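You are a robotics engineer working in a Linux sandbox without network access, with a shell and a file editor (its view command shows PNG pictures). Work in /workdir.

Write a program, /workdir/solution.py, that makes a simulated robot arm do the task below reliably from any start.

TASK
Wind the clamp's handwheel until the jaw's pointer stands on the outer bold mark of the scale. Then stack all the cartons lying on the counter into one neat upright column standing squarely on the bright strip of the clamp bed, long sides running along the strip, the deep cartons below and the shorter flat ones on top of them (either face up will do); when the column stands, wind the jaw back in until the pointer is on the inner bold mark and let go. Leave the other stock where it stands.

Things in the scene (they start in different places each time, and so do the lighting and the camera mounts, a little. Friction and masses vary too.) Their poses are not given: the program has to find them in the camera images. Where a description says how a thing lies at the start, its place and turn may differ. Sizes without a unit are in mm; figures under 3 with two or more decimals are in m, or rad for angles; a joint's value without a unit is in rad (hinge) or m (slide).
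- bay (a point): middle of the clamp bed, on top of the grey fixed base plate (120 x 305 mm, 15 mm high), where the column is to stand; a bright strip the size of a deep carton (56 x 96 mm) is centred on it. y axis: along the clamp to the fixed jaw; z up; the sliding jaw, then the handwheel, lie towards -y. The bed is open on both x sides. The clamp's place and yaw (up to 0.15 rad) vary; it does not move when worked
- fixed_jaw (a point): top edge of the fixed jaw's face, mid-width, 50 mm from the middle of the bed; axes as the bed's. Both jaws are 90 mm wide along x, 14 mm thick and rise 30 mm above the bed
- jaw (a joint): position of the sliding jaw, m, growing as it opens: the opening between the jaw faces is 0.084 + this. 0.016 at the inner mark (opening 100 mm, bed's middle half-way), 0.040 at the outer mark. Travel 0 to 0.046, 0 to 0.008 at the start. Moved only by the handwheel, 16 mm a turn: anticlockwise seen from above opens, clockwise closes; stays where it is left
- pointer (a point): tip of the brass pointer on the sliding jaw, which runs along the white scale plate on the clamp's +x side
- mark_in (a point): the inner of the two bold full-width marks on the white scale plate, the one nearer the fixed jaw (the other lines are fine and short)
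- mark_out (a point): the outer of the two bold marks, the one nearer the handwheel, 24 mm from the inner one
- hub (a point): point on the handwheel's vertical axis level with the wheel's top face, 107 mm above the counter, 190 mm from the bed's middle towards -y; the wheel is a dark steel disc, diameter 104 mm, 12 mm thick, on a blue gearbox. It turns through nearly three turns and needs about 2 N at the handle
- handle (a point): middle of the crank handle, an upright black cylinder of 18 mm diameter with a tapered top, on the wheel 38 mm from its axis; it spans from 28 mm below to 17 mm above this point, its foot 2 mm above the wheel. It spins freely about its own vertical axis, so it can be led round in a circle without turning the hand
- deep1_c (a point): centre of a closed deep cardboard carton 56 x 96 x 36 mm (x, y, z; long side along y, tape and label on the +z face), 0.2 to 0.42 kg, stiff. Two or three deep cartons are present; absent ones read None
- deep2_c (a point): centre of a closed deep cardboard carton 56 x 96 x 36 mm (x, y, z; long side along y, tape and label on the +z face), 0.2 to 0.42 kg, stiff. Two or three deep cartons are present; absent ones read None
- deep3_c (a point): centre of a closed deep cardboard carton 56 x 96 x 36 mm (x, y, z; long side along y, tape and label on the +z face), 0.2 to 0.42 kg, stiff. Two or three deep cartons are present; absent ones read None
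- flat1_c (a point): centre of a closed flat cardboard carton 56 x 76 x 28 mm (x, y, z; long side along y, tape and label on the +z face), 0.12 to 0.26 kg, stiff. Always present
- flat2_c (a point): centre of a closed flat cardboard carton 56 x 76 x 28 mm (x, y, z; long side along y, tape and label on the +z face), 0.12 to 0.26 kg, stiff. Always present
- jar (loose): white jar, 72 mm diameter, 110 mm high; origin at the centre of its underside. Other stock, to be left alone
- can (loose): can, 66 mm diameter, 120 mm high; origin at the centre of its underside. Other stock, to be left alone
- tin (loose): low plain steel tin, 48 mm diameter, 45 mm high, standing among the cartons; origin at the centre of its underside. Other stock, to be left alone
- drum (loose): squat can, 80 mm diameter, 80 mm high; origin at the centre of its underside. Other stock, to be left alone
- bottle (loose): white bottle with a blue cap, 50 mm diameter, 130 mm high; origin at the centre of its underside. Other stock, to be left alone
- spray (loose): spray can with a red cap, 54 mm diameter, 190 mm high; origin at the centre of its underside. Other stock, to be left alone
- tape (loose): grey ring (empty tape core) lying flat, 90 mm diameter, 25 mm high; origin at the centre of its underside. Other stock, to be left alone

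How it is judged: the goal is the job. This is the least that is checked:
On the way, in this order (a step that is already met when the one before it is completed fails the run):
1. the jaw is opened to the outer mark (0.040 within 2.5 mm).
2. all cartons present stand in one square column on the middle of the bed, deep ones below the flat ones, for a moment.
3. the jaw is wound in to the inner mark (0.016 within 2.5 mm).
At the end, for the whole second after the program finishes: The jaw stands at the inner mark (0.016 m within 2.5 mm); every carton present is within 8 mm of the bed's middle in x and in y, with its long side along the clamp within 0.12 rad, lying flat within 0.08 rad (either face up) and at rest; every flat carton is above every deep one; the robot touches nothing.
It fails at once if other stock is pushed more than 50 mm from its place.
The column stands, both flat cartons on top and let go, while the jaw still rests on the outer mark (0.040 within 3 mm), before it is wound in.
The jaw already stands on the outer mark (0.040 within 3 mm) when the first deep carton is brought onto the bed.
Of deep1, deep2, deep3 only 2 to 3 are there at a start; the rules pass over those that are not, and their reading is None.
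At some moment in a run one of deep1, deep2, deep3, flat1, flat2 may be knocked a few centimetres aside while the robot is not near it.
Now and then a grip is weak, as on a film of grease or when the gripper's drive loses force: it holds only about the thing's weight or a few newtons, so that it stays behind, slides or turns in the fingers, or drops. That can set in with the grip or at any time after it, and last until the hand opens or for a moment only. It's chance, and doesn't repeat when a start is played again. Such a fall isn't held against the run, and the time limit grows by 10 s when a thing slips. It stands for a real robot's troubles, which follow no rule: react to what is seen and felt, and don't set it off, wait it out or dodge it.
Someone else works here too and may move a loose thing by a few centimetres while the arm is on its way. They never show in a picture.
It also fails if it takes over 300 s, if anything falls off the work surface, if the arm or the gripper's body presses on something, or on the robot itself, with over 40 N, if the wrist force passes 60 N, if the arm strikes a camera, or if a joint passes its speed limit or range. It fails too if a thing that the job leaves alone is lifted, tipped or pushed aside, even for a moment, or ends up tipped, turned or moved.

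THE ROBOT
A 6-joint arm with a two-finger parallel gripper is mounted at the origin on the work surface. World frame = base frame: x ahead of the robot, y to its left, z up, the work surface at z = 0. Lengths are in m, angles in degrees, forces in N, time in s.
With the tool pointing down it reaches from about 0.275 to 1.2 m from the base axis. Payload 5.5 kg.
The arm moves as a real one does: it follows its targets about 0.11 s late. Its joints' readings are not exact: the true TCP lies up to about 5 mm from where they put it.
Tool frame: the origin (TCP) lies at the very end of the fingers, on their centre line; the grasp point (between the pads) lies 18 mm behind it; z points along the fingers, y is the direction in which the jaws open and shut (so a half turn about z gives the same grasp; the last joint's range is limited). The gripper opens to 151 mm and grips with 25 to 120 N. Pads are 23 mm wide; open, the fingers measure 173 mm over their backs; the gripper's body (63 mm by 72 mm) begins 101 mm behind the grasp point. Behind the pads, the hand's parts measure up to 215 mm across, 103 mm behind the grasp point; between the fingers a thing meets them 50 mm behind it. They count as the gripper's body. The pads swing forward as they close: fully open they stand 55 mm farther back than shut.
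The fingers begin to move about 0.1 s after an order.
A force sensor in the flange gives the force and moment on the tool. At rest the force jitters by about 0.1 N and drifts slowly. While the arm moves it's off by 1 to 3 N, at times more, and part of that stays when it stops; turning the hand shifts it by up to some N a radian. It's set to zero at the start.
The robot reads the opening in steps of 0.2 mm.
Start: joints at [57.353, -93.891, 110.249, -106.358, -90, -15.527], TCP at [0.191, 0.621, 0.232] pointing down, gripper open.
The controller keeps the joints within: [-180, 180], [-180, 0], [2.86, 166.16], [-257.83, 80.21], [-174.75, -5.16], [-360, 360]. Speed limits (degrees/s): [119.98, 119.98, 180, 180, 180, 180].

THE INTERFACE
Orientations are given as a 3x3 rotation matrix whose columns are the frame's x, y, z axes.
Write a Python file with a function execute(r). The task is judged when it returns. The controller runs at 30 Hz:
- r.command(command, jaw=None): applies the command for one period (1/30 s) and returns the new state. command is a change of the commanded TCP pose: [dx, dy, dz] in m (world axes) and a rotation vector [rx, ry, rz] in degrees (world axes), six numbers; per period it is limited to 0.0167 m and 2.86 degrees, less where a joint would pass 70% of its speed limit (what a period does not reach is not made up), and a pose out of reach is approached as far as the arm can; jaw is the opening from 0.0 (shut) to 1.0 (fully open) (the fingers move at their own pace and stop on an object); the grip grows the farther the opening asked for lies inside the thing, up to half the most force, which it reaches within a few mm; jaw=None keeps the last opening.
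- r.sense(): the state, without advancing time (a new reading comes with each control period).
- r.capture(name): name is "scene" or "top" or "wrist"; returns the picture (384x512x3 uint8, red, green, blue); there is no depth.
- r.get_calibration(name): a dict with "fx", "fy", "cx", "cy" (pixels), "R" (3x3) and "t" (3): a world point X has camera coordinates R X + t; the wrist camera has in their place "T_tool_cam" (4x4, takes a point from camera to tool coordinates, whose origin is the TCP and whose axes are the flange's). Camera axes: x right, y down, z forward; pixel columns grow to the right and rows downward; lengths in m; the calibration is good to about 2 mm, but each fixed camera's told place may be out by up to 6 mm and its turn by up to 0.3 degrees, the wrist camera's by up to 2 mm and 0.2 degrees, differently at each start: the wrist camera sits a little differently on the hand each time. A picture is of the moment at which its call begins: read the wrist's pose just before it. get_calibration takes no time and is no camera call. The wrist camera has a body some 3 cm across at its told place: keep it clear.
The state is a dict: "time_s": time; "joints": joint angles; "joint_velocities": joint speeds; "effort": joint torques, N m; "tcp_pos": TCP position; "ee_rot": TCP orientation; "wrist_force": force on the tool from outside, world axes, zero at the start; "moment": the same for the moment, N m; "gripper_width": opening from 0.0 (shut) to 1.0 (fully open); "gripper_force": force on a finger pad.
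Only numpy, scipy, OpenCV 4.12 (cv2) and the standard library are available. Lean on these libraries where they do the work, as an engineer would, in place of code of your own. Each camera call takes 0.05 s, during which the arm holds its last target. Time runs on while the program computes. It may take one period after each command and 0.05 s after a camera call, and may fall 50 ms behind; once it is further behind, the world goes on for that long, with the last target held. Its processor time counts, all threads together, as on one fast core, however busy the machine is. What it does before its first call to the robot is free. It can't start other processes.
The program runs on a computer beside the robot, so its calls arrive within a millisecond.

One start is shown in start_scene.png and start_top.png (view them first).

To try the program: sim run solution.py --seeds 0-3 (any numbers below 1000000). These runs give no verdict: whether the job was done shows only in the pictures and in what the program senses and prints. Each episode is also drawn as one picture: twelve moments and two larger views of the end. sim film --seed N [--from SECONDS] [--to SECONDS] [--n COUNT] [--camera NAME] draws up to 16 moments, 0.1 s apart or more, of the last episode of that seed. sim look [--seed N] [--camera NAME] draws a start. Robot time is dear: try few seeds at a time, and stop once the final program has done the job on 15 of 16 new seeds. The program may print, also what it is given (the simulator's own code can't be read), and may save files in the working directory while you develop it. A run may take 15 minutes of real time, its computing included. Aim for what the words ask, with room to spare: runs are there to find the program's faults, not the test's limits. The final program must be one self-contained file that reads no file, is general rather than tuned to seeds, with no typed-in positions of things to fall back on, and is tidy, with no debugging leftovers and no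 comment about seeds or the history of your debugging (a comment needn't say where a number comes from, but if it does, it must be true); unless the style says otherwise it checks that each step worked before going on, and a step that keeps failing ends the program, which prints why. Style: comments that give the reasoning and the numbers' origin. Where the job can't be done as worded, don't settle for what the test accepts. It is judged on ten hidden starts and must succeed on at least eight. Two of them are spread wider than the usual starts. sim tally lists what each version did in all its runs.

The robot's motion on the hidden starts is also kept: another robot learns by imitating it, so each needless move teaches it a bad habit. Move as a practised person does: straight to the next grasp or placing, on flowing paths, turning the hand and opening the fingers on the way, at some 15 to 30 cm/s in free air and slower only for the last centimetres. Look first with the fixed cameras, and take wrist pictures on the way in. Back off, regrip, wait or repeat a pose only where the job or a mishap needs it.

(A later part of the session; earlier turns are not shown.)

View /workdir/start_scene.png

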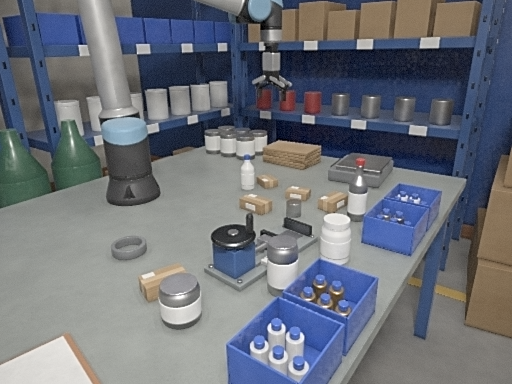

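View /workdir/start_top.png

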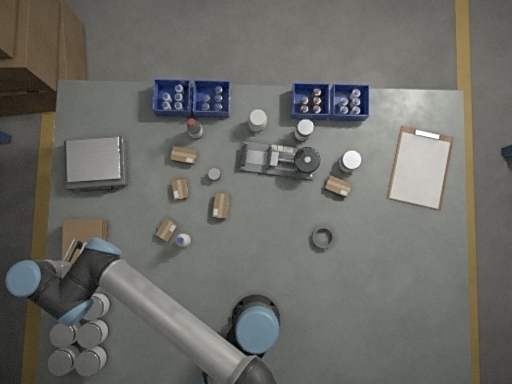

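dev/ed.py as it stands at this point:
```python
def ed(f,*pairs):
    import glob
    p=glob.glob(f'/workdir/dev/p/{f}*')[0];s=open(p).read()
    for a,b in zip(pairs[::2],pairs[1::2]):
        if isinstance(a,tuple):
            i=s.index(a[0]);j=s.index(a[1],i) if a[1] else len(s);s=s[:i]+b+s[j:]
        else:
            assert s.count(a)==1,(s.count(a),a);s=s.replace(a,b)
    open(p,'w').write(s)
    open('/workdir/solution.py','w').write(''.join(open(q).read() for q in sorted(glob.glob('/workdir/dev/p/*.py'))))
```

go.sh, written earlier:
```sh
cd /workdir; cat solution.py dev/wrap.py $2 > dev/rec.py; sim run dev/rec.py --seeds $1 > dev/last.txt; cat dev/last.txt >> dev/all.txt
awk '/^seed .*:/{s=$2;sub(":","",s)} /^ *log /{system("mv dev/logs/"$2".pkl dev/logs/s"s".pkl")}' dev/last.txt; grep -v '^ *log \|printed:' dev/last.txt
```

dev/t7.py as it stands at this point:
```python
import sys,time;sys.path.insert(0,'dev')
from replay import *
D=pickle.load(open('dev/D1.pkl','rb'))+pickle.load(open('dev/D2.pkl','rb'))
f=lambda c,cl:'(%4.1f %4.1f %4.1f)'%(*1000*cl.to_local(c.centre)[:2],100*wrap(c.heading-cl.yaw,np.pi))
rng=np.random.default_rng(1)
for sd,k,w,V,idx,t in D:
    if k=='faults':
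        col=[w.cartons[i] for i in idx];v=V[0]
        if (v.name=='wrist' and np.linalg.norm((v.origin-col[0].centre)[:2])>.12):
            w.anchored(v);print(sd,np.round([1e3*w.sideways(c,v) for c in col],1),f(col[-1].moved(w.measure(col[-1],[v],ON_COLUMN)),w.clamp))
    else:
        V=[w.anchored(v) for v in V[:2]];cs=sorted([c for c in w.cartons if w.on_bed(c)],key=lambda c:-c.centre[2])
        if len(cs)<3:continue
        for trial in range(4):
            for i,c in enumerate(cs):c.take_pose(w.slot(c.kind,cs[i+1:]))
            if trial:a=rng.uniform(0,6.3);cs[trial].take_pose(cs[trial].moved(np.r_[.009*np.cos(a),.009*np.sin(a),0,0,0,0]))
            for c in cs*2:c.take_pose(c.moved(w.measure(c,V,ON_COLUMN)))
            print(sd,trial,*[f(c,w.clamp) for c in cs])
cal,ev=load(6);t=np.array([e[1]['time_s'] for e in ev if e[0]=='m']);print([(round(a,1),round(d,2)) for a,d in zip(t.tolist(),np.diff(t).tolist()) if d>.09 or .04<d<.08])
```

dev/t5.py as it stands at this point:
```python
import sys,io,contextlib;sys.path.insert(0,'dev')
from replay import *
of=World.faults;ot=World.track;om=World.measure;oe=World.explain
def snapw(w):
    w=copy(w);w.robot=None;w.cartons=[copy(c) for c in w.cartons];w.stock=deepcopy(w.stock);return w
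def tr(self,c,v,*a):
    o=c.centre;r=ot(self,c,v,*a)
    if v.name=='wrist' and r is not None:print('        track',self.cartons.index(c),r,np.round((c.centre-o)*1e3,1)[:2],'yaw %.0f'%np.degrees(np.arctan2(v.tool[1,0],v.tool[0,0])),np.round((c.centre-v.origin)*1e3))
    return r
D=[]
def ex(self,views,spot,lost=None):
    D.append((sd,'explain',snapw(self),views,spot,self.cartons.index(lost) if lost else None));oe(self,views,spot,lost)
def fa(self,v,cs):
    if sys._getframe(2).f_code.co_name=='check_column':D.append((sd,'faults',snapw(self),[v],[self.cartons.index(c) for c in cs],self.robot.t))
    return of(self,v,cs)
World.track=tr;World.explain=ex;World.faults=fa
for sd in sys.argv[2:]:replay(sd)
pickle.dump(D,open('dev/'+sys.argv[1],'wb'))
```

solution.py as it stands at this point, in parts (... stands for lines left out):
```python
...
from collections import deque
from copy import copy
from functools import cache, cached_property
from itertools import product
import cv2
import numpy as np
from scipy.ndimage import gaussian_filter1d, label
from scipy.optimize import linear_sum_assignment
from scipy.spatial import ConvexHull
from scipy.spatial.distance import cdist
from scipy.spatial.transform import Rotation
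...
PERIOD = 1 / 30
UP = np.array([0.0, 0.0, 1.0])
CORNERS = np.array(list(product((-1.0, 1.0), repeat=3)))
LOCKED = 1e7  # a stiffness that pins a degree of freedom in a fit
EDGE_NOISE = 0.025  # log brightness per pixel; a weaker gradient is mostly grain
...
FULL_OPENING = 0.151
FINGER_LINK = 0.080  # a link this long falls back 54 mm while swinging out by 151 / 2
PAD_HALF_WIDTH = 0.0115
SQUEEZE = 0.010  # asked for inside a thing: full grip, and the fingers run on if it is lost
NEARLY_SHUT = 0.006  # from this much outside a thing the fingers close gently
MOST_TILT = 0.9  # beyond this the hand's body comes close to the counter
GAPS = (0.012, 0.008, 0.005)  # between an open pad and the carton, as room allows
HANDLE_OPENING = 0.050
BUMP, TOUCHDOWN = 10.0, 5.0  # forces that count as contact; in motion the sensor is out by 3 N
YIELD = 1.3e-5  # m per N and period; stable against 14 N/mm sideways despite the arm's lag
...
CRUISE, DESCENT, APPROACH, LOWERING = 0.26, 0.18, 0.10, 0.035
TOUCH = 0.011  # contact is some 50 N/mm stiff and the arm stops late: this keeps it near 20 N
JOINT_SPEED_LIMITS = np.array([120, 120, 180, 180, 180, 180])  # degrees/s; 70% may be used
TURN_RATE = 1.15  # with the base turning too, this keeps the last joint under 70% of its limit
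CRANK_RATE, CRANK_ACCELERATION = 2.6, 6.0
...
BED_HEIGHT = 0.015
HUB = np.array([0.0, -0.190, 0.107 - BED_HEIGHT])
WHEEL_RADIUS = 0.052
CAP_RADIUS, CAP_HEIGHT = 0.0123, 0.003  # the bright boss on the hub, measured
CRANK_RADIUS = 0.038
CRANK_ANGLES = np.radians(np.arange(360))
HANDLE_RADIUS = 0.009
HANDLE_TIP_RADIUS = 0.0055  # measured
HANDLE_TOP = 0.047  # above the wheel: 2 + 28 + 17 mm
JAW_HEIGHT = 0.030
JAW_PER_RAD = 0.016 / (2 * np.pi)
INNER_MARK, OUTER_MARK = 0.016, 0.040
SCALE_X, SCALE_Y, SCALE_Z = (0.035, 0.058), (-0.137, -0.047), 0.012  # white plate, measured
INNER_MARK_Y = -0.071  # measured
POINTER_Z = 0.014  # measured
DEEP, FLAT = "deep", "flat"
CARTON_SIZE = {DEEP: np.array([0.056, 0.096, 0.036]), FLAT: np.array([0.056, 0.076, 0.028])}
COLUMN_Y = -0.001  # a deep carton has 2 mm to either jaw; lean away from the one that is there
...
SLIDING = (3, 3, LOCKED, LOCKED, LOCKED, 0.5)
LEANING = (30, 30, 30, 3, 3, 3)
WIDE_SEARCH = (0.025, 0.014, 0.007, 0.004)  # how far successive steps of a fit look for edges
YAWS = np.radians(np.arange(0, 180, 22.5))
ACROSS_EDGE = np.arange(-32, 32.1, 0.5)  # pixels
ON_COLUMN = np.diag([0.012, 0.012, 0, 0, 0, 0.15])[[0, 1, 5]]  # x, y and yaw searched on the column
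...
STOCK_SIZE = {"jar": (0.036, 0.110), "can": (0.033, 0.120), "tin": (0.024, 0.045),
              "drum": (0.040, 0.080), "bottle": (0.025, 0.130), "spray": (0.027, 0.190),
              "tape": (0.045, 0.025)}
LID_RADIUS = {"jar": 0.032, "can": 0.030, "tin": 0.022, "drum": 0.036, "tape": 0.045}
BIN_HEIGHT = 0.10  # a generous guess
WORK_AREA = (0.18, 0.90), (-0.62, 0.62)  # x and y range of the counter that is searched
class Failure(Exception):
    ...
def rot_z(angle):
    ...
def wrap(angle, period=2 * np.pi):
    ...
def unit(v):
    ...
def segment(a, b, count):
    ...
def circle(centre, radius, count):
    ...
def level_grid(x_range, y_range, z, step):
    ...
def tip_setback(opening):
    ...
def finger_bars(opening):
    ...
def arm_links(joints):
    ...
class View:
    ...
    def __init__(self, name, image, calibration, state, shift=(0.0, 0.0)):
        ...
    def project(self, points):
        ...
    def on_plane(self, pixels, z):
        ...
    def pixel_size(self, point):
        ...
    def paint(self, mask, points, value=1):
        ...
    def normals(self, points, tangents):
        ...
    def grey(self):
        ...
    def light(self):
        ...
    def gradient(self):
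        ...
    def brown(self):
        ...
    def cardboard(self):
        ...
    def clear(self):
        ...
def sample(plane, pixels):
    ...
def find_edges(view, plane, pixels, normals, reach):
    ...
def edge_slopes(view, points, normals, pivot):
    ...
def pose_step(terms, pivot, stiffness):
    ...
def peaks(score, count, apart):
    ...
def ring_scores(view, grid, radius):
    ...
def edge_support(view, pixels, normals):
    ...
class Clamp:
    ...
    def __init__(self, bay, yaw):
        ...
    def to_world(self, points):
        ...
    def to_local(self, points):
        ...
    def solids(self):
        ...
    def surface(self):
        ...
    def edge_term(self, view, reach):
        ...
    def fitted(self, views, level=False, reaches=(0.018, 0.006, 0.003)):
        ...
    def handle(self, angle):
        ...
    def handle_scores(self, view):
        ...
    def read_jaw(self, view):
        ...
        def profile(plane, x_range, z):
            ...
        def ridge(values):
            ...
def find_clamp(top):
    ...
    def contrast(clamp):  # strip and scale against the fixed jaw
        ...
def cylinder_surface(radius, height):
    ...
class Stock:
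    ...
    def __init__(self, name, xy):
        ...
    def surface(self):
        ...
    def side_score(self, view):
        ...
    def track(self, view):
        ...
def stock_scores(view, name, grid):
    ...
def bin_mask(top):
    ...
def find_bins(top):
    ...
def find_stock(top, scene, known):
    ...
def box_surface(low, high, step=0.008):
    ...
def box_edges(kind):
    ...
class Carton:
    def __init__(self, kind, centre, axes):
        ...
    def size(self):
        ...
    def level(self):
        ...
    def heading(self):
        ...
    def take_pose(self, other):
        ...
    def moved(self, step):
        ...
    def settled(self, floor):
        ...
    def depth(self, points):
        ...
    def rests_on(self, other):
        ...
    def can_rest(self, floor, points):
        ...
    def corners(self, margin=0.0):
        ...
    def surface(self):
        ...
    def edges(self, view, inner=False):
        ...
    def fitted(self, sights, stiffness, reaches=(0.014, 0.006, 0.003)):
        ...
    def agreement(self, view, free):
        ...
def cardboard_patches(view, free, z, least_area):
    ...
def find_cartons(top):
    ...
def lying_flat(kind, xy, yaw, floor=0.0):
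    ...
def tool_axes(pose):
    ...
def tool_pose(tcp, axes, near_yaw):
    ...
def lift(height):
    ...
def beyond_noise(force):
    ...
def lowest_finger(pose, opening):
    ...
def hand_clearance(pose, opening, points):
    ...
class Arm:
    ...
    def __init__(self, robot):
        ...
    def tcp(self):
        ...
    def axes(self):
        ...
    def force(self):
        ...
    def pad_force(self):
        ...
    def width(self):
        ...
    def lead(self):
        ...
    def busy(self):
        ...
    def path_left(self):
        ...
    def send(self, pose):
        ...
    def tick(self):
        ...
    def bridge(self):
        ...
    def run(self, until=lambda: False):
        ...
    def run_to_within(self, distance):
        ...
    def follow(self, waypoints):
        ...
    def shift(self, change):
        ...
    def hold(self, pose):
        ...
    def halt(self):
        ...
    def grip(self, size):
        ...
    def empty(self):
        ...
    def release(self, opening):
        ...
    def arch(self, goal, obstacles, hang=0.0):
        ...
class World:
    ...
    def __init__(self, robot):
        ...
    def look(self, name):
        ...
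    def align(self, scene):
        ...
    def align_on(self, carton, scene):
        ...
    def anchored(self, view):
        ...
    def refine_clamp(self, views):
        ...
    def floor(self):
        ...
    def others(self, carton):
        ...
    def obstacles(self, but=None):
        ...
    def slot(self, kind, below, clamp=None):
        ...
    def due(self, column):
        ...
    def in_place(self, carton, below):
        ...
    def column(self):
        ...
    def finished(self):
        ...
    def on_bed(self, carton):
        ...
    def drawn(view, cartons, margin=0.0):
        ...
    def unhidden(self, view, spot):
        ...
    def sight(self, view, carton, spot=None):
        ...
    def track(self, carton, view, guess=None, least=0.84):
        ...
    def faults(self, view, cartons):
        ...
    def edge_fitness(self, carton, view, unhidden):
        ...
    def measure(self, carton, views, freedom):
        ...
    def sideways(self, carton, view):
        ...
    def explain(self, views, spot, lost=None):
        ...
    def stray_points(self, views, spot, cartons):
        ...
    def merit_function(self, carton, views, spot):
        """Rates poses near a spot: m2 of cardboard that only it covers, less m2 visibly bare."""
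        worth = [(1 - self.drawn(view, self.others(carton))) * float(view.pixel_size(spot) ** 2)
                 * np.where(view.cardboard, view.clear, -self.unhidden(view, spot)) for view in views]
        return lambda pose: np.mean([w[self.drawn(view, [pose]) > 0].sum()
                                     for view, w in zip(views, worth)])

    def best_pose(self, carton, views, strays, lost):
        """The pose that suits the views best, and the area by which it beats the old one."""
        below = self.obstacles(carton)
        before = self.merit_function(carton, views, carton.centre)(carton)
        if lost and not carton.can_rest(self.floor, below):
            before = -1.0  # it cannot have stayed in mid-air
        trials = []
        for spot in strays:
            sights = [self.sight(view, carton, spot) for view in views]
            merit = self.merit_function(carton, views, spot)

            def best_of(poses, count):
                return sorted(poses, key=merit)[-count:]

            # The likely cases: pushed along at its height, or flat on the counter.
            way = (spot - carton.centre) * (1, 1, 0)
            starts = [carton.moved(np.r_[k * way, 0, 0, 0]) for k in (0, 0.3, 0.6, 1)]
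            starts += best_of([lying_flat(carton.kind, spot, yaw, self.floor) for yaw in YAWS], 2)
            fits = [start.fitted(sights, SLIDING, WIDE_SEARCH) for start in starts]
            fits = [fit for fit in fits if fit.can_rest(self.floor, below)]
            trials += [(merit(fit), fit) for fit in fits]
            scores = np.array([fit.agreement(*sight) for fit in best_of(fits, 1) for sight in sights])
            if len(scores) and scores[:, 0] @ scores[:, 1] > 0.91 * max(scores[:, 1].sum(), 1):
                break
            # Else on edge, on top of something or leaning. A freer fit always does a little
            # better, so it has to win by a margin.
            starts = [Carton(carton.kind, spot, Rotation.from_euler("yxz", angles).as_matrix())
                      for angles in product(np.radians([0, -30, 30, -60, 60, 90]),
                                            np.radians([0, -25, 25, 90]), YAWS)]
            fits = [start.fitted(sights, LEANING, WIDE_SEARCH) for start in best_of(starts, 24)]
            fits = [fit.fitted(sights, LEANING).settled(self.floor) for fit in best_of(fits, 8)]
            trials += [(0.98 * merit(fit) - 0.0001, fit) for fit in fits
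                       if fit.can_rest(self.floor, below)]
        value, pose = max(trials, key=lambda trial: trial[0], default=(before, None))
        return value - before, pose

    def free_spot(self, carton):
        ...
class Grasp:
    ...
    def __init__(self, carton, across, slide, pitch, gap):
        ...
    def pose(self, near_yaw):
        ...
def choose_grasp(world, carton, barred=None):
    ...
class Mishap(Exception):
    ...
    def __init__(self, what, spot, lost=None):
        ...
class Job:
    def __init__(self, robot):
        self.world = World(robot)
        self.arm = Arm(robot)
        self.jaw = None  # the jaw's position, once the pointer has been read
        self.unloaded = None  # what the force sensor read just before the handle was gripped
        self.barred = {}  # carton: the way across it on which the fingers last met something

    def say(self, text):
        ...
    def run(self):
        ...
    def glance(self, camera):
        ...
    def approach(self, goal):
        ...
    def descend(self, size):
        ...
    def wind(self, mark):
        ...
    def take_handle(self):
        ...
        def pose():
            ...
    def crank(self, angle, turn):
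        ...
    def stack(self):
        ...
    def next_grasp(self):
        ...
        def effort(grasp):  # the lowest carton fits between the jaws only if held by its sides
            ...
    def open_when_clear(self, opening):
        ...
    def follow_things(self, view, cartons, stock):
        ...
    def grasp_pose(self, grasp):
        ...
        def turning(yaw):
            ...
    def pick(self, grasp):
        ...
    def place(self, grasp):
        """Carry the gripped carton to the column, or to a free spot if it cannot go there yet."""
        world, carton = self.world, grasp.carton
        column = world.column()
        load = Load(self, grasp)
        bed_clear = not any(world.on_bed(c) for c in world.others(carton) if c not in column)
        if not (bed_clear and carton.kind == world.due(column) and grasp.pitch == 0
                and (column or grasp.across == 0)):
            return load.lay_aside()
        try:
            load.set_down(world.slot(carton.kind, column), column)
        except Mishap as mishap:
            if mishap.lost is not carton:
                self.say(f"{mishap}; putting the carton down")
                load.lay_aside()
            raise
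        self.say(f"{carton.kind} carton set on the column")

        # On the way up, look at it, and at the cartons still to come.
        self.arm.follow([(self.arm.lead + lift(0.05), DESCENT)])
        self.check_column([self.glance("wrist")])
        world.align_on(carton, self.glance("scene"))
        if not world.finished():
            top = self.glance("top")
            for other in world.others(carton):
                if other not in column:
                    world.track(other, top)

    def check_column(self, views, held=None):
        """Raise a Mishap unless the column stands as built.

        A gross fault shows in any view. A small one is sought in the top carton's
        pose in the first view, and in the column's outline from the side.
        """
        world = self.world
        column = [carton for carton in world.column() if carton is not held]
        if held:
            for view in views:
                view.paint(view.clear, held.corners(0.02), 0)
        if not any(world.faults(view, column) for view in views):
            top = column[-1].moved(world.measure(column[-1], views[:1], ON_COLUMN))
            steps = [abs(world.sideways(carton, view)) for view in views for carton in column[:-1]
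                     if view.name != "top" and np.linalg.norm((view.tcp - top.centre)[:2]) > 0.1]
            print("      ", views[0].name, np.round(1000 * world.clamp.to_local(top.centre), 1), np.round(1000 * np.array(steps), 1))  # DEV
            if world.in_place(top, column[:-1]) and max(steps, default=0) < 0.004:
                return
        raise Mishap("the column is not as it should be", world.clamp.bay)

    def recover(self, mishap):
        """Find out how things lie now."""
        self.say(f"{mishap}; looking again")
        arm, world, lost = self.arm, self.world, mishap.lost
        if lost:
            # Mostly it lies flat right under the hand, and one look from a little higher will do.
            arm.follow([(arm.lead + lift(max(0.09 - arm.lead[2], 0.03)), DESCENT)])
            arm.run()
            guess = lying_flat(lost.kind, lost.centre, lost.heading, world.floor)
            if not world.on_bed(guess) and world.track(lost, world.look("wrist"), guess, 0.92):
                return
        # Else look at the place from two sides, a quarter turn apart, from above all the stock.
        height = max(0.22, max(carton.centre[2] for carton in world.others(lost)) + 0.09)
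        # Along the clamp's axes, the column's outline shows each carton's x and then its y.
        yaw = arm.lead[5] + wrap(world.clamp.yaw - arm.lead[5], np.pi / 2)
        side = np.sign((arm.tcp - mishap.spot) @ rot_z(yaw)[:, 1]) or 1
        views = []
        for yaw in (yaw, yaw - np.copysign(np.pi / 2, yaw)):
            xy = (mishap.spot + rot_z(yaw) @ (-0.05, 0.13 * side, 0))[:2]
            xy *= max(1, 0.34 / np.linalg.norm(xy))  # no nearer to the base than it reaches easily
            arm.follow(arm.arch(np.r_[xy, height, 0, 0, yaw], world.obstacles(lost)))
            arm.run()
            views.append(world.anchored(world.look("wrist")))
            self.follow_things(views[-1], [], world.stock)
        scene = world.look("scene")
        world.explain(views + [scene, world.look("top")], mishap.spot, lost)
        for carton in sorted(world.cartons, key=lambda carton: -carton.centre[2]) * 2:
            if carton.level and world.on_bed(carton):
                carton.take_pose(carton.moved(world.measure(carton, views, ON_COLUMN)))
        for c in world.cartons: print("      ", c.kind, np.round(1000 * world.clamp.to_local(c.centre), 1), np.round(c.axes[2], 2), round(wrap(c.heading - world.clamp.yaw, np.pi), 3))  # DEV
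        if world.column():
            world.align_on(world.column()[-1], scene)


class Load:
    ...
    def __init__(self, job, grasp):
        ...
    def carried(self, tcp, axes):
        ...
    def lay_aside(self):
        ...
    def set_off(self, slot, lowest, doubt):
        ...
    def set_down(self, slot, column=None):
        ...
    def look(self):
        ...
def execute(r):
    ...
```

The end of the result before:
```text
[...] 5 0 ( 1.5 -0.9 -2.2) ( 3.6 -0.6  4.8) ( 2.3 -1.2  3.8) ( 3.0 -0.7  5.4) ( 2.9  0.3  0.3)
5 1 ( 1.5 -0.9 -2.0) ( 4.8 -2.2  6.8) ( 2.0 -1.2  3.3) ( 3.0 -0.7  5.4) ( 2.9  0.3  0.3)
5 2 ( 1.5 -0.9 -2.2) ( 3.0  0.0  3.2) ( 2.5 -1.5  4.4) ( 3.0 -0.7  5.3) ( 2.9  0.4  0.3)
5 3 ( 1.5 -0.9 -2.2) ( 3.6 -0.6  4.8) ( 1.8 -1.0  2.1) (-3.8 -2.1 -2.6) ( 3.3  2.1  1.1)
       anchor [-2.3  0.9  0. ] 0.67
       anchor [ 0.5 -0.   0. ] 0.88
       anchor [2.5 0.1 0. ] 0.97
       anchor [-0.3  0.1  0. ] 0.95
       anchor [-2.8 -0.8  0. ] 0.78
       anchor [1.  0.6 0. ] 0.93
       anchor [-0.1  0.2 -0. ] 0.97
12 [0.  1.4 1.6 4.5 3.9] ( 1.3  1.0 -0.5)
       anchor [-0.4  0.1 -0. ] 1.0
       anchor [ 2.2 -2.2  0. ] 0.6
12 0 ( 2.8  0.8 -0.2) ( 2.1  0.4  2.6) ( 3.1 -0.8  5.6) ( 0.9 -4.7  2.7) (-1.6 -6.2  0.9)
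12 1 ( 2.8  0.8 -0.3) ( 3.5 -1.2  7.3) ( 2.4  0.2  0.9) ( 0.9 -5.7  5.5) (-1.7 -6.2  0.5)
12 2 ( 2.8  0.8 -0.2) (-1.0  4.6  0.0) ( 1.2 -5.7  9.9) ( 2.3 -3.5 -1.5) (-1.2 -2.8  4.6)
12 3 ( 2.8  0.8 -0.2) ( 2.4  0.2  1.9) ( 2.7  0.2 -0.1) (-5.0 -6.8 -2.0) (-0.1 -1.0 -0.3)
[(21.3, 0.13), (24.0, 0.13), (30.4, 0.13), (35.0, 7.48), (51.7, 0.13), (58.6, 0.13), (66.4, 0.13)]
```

```bash
cd /workdir/dev; python3 - <<'E'
from ed import ed
ed('60',("        return lambda pose: np.mean","    def best_pose"),'''
        def merit(pose):
            total = 0.0
            for view, values in zip(views, worth):
                mask = self.drawn(view, [pose])
                x, y, w, h = cv2.boundingRect(mask)
                total += (values[y:y + h, x:x + w] * mask[y:y + h, x:x + w]).sum()
            return total / len(views)

        return merit

    def measure_pile(self, wrist_views, scene):
        """Refine the level cartons on the bed: by its edges if one is bare, else by outline."""
        pile = [carton for carton in self.cartons if carton.level and self.on_bed(carton)]
        buried = [carton for carton in pile if any(c.rests_on(carton) for c in self.cartons)]
        for carton in pile * 2:
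            if carton not in buried:
                carton.take_pose(carton.moved(self.measure(carton, wrist_views, ON_COLUMN)))
        shifts = np.array([(x, y, 0, 0, 0, 0) for x, y in product((0, -1, 1), repeat=2)]
                          + [(0, 0, 0, 0, 0, -20), (0, 0, 0, 0, 0, 20)])
        for carton in buried:
            merit, move = self.merit_function(carton, wrist_views + [scene], carton.centre), np.zeros(6)

            def value(move):  # a true shift gains some 25 mm2 per mm; noise gains far less
                return merit(carton.moved(move)) - 0.007 * np.linalg.norm(move * np.repeat((1, 0.07), 3))

            for step in (0.008, 0.004, 0.004, 0.002, 0.002, 0.001):
                move = max(move + step * shifts, key=value)
            carton.take_pose(carton.moved(move))

''')
ed('70',("        for carton in sorted(world.cartons, key","        for c in world.cartons: print"),"        world.measure_pile(views, scene)\n")
E
cd ..; sed -i 's/V=\[w.anchored(v) for v in V\[:2\]\]/sc=V[2];sc.clear[World(Fake(sd)).backdrop["scene"]>0]=0;V=[w.anchored(v) for v in V[:2]]/; s/for c in cs\*2:c.take_pose.*/t0=time.process_time();w.measure_pile(V,sc);print("%.1f"%(time.process_time()-t0),end=" ")/' dev/t7.py; python3 dev/t7.py | grep -v anchor
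```

```text
2 [ 1.3 -0.6 -0.1  0.4 -3. ] (-2.1  1.1  1.4)
6 [ 1.4 -0.4 -0.1  1.   0. ] ( 0.1 -2.5  0.8)
5 [2.7 1.4 1.2 1.7 3. ] ( 3.0 -1.2  0.4)
0.2 5 0 ( 3.0 -0.8 -0.0) ( 0.0 -1.0  0.0) ( 0.0 -1.0  4.0) ( 0.0 -1.0  0.0) ( 2.8  2.2  0.0)
0.2 5 1 ( 3.0 -0.8 -0.0) (-0.9 -1.8  6.0) ( 0.0 -1.0  4.0) ( 0.0 -1.0  0.0) ( 2.8  2.2  0.0)
0.2 5 2 ( 3.0 -0.8 -0.0) ( 0.0 -1.0  0.0) ( 2.6 -1.4 10.0) ( 0.0 -1.0  0.0) ( 2.8  2.2  0.0)
0.2 5 3 ( 3.0 -0.8 -0.0) ( 0.0 -1.0  0.0) ( 0.1 -2.0  4.0) ( 1.3  2.2  4.0) ( 2.8  2.2  0.0)
0.1 5 0 ( 1.3  2.0 -2.7) ( 1.9  1.1  4.0) ( 0.7  3.1  0.0) ( 1.9  1.1  0.0)
0.1 5 1 ( 1.3  2.0 -2.2) ( 2.5  0.5  4.0) (-0.3  3.0  0.0) ( 2.6  4.2  0.0)
0.1 5 2 ( 1.3  2.0 -2.7) ( 1.9  1.1  4.0) (-0.8  3.3  0.0) ( 1.9  1.1  0.0)
0.1 5 3 ( 1.3  2.0 -2.6) ( 1.9  1.1  4.0) ( 1.9  1.1  2.0) ( 1.5  6.2  0.0)
5 [-0.1  0.7 -0.8  1.1  1.5] ( 0.7 -1.0 -1.1)
0.1 5 0 ( 1.5 -0.9 -2.2) ( 0.0 -1.0  0.0) ( 0.0 -1.0  0.0) ( 2.0 -0.9  2.0) ( 1.9  0.1  0.0)
0.2 5 1 ( 1.5 -0.9 -2.0) ( 4.6 -4.6  6.0) ( 0.0 -1.0  0.0) ( 2.0 -0.9  2.0) ( 1.9  0.1  0.0)
0.2 5 2 ( 1.5 -0.9 -2.2) ( 0.0 -1.0  0.0) ( 0.3 -0.2 10.0) ( 3.1 -1.8  4.0) ( 1.9  0.1  0.0)
0.2 5 3 ( 1.5 -0.9 -2.2) ( 0.0 -1.0  0.0) ( 0.1 -2.0  0.0) (-0.8  3.1  0.0) ( 0.8  2.1  4.0)
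12 [0.  1.4 1.6 4.5 3.9] ( 1.3  1.0 -0.5)
0.1 12 0 ( 2.8  0.8 -0.2) ( 0.0 -1.0  0.0) ( 0.0 -1.0  0.0) ( 1.5 -5.9  0.0) (-0.9 -2.1  0.0)
0.1 12 1 ( 2.8  0.8 -0.3) ( 2.8 -0.2  4.0) ( 0.0 -1.0  0.0) ( 1.5 -5.9  0.0) (-0.9 -2.1  0.0)
0.1 12 2 ( 2.8  0.8 -0.2) ( 0.0 -1.0  0.0) ( 0.8 -5.9  0.0) ( 0.0 -1.0  0.0) (-2.0 -1.2  0.0)
0.1 12 3 ( 2.8  0.8 -0.2) ( 0.0 -1.0  0.0) ( 0.0 -1.0  0.0) ( 0.8 -6.2  0.0) (-2.0 -1.2  0.0)
[(21.3, 0.13), (24.0, 0.13), (30.4, 0.13), (35.0, 7.48), (51.7, 0.13), (58.6, 0.13), (66.4, 0.13)]
```

```bash
cd /workdir/dev; python3 - <<'E'
from ed import ed
ed('70',"        self.barred = {}","        self.cleared = False  # a close look has found the column sound, whatever fixed cameras say\n        self.barred = {}",
"        column = [carton for carton in world.column() if carton is not held]\n","        column = [carton for carton in world.column() if carton is not held]\n        if self.cleared and views[0].name != \"wrist\":\n            return\n",
"        self.say(f\"{carton.kind} carton set on the column\")\n","        self.say(f\"{carton.kind} carton set on the column\")\n        self.cleared = False\n",
"        scene = world.look(\"scene\")\n        world.explain","        scene, built = world.look(\"scene\"), world.column()\n        world.explain",
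"        if world.column():\n            world.align_on","        self.cleared = not lost and world.column() == built\n        if world.column():\n            world.align_on",
"            top = column[-1].moved(world.measure(column[-1], views[:1], ON_COLUMN))\n","            move = world.measure(column[-1], views[:1], ON_COLUMN)\n            top = column[-1].moved(move * (abs(move) > 0.2 * ON_COLUMN.sum(0)))  # less is noise\n")
E
sed -i 's/def snapw(w):/def snapw(w):\n    if 0:pass/' t5.py; sh go.sh 7-11 | grep -v 'anchor\|touch 0\.\|scene \[\|drawn'
```

```text
seed 7: ran (79.63 s, 0.72 s of it while the program computed)
  peaks (forces smoothed over 0.04 s; joint_speed as a share of its limit): {'wrist_N': 18.33, 'joint_speed': 0.52}; upsets: ['deep3 knocked at 33.3 s']
      10.8 s  pointer at 39.8 mm, wanted at 40
           held [ 2.1  0.  -4.3] 0.01 0.97 0.78
      16.1 s  the carton slid 5 mm and turned 0.01 rad in the grip
           touch 4.7
      18.0 s  deep carton set on the column
           wrist [ 0. -1. 18.] []
           held [ 2.1 -0.  -2.4] 0.01 0.97 0.76
      23.5 s  deep carton set on the column
           wrist [ 0. -1. 54.] []
           held [ 1.9 -0.  -3.7] 0.02 0.95 0.44
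      29.6 s  the carton slid 4 mm and turned 0.02 rad in the grip
           touch 4.4
      31.1 s  deep carton set on the column
           wrist [ 0. -1. 90.] []
      34.4 s  the column is not as it should be; looking again
           flat [ -7.2 474.2  -1. ] [-0.  0.  1.] 0.055
           flat [-60.3 303.2  -1. ] [-0. -0.  1.] -0.766
           deep [-0.3  2.  54. ] [0. 0. 1.] -0.014
           deep [-0.1 -0.  18. ] [0. 0. 1.] 0.0
           deep [-172.8  -50.3    3. ] [-0.  0.  1.] 0.006
           held [ 1.2 -0.  -2.5] 0.01 0.98 0.78
      44.4 s  deep carton set on the column
           wrist [ 0. -1. 90.] []
           held [ 1.6 -0.  -1. ] 0.01 0.96 0.65
      51.0 s  flat carton set on the column
           wrist [  0.  -1. 122.] []
      54.7 s  the column is not as it should be; looking again
           flat [-11.  473.1  -1. ] [-0.  0.  1.] 0.092
           flat [ -0.6   2.  122. ] [0. 0. 1.] 0.003
           deep [-0.3  2.  54. ] [0. 0. 1.] -0.014
           deep [-0.1 -0.  18. ] [0. 0. 1.] 0.0
           deep [-1.1 -0.1 90. ] [0. 0. 1.] 0.04
           held [ 0.9 -0.  -0. ] 0.02 0.96 0.83
      66.7 s  flat carton set on the column
           wrist [  0.  -1. 150.] []
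      74.0 s  pointer at 16.2 mm, wanted at 16
           wrist [  0.  -1. 150.] [0.2 0.5 0.7 0.1 4.2 1.3 0.1 1. ]
      75.4 s  the column is not as it should be; looking again
           flat [  0.1  -2.5 150. ] [0. 0. 1.] 0.006
           flat [ -0.6   2.  122. ] [0. 0. 1.] 0.003
           deep [-1.1 -0.1 54. ] [0. 0. 1.] 0.026
           deep [-1.3  2.9 18. ] [0. 0. 1.] 0.0
           deep [-1.  -1.1 90. ] [0. 0. 1.] 0.04
      78.0 s  the column stands and the jaw is on the inner mark
seed 8: ran (56.85 s, 0.37 s of it while the program computed)
  peaks (forces smoothed over 0.04 s; joint_speed as a share of its limit): {'wrist_N': 17.47, 'joint_speed': 0.46}; upsets: ['flat1 knocked at 17.2 s', 'deep1 was moved 16 mm at 19.8 s']
      11.4 s  pointer at 39.8 mm, wanted at 40
           held [ 1.9 -0.  -2.4] 0.01 0.96 0.78
      18.7 s  deep carton set on the column
           wrist [ 0. -1. 18.] []
      20.5 s  the carton or its neighbours have moved; aiming anew
           held [ 0.5  0.  -0.7] 0.0 0.97 0.74
      24.9 s  deep carton set on the column
           wrist [ 0. -1. 54.] []
           held [-0.1  0.   3.6] 0.0 0.98 0.74
      30.9 s  deep carton set on the column
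           wrist [ 0. -1. 90.] []
           held [ 0.5 -0.  -0.2] 0.01 0.97 0.83
      39.0 s  flat carton set on the column
           wrist [  0.  -1. 122.] []
           held [ 2.1 -0.  -2.1] 0.01 0.94 0.83
      46.6 s  flat carton set on the column
           wrist [  0.  -1. 150.] []
      53.9 s  pointer at 16.2 mm, wanted at 16
           wrist [  0.  -1. 150.] [0.1 0.1 0.3 0.5 0.2 0.  1.4 1.1]
      55.3 s  the column stands and the jaw is on the inner mark
seed 9: ran (62.36 s, 0.21 s of it while the program computed)
  peaks (forces smoothed over 0.04 s; joint_speed as a share of its limit): {'wrist_N': 20.73, 'joint_speed': 0.46}; upsets: ['deep1 was moved 22 mm at 32.6 s', 'flat2 knocked at 43.2 s']
      10.8 s  pointer at 40.2 mm, wanted at 40
      14.3 s  the carton slipped out of the fingers; looking again
           held [ 0.  -0.   2.8] 0.0 0.98 0.78
      20.6 s  deep carton set on the column
           wrist [ 0. -1. 18.] []
      25.1 s  the carton slipped out of the fingers; looking again
           held [-0.1  0.   1.6] 0.01 0.98 0.78
      31.0 s  deep carton set on the column
           wrist [ 0. -1. 54.] []
      33.2 s  the carton or its neighbours have moved; aiming anew
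           held [ 0.7 -0.   2.9] 0.02 0.99 0.75
      38.1 s  deep carton set on the column
           wrist [ 0. -1. 90.] []
           held [-0.9  0.   2.4] 0.01 0.96 0.83
      43.9 s  flat carton set on the column
           wrist [  0.  -1. 122.] []
           held [-0.1  0.   2.1] 0.0 0.97 0.83
      52.1 s  flat carton set on the column
           wrist [  0.  -1. 150.] []
      59.5 s  pointer at 16.2 mm, wanted at 16
           wrist [  0.  -1. 150.] [1.6 0.7 0.2 1.  0.2 0.2 0.9 0.5]
      60.9 s  the column stands and the jaw is on the inner mark
seed 10: ran (77.13 s, 0.96 s of it while the program computed)
  peaks (forces smoothed over 0.04 s; joint_speed as a share of its limit): {'wrist_N': 18.02, 'joint_speed': 0.48}; upsets: ['deep3 knocked at 20.0 s']
      11.6 s  pointer at 40.8 mm, wanted at 40
           held [ 1.8  0.  -8.1] 0.01 0.96 0.78
      17.4 s  the carton slid 8 mm and turned 0.01 rad in the grip
           touch 8.1
      18.8 s  deep carton set on the column
           wrist [-2.5 -1.3 18. ] []
      23.2 s  the column is not as it should be; looking again
           flat [ 45.9 235.7  -1. ] [-0.  0.  1.] -1.44
           flat [-104.5  157.9   -1. ] [-0.  0.  1.] -0.174
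           deep [44.7 -3.9 18. ] [-0.  0.  1.] 0.006
           deep [-227.  -277.7    3. ] [0. 0. 1.] -0.727
           deep [-246.2  323.     3. ] [-0.  0.  1.] 0.018
           held [ 0.6 -0.  -9.1] 0.07 0.96 0.78
      30.1 s  the carton slid 9 mm and turned 0.07 rad in the grip
           touch 11.5
      31.8 s  deep carton set on the column
           wrist [-2.6 -5.2 18. ] []
           held [0.5 0.  3.2] 0.01 0.97 0.8
      40.0 s  deep carton set on the column
           wrist [-0. -1. 54.] []
           held [-0.6  0.   5.1] 0.01 0.96 0.64
      46.4 s  the carton slid 5 mm and turned 0.01 rad in the grip
           touch -4.7
      48.7 s  deep carton set on the column
           wrist [-0.3  1.4 90. ] []
           held [ 1.8  0.  -1.6] 0.01 0.96 0.78
      55.1 s  flat carton set on the column
           wrist [ -0.  -1. 122.] []
           held [ 0.9 -0.   2.7] 0.11 0.96 0.67
      60.8 s  the carton slid 3 mm and turned 0.11 rad in the grip
           touch -0.1
      62.9 s  flat carton set on the column
           wrist [ -0.  -1. 150.] []
      71.5 s  pointer at 16.0 mm, wanted at 16
      72.9 s  the column is not as it should be; looking again
           flat [ -3.    0.2 150. ] [0. 0. 1.] 0.006
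           flat [  0.9   0.1 122. ] [0. 0. 1.] 0.0
           deep [-2.5  3.8 18. ] [0. 0. 1.] 0.0
           deep [-0. -1. 54.] [0. 0. 1.] 0.0
           deep [-0. -1. 90.] [0. 0. 1.] 0.04
      75.5 s  the column stands and the jaw is on the inner mark
seed 11: ran (59.53 s, 0.24 s of it while the program computed)
  peaks (forces smoothed over 0.04 s; joint_speed as a share of its limit): {'wrist_N': 26.53, 'joint_speed': 0.52}; upsets: ['flat1 knocked at 25.6 s']
      11.5 s  pointer at 41.5 mm, wanted at 40
      12.2 s  pointer at 40.5 mm, wanted at 40
           held [0.5 0.  4.3] 0.01 0.98 0.78
      17.3 s  the carton slid 4 mm and turned 0.01 rad in the grip
           touch -4.2
      20.0 s  deep carton set on the column
           wrist [-0. -1. 18.] []
           held [-0.3 -0.   4.1] 0.0 0.99 0.71
      24.9 s  the carton slid 4 mm and turned 0.00 rad in the grip
           touch -4.1
      27.2 s  deep carton set on the column
           wrist [-0. -1. 54.] []
           held [-0.4 -0.   2.5] 0.01 1.0 0.74
      34.7 s  deep carton set on the column
           wrist [-0. -1. 90.] []
           held [-0.1  0.   3. ] 0.03 0.99 0.47
      41.6 s  flat carton set on the column
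           wrist [ -0.  -1. 122.] []
           held [-0.5 -0.   4.2] 0.01 0.97 0.68
      47.2 s  the carton slid 4 mm and turned 0.01 rad in the grip
           touch -3.8
      49.5 s  flat carton set on the column
           wrist [ -0.  -1. 150.] []
      56.7 s  pointer at 16.0 mm, wanted at 16
           wrist [ -0.  -1. 150.] [1.1 0.2 0.7 0.1 0.6 1.4 2.3 1.1]
      58.1 s  the column stands and the jaw is on the inner mark
5 run
```

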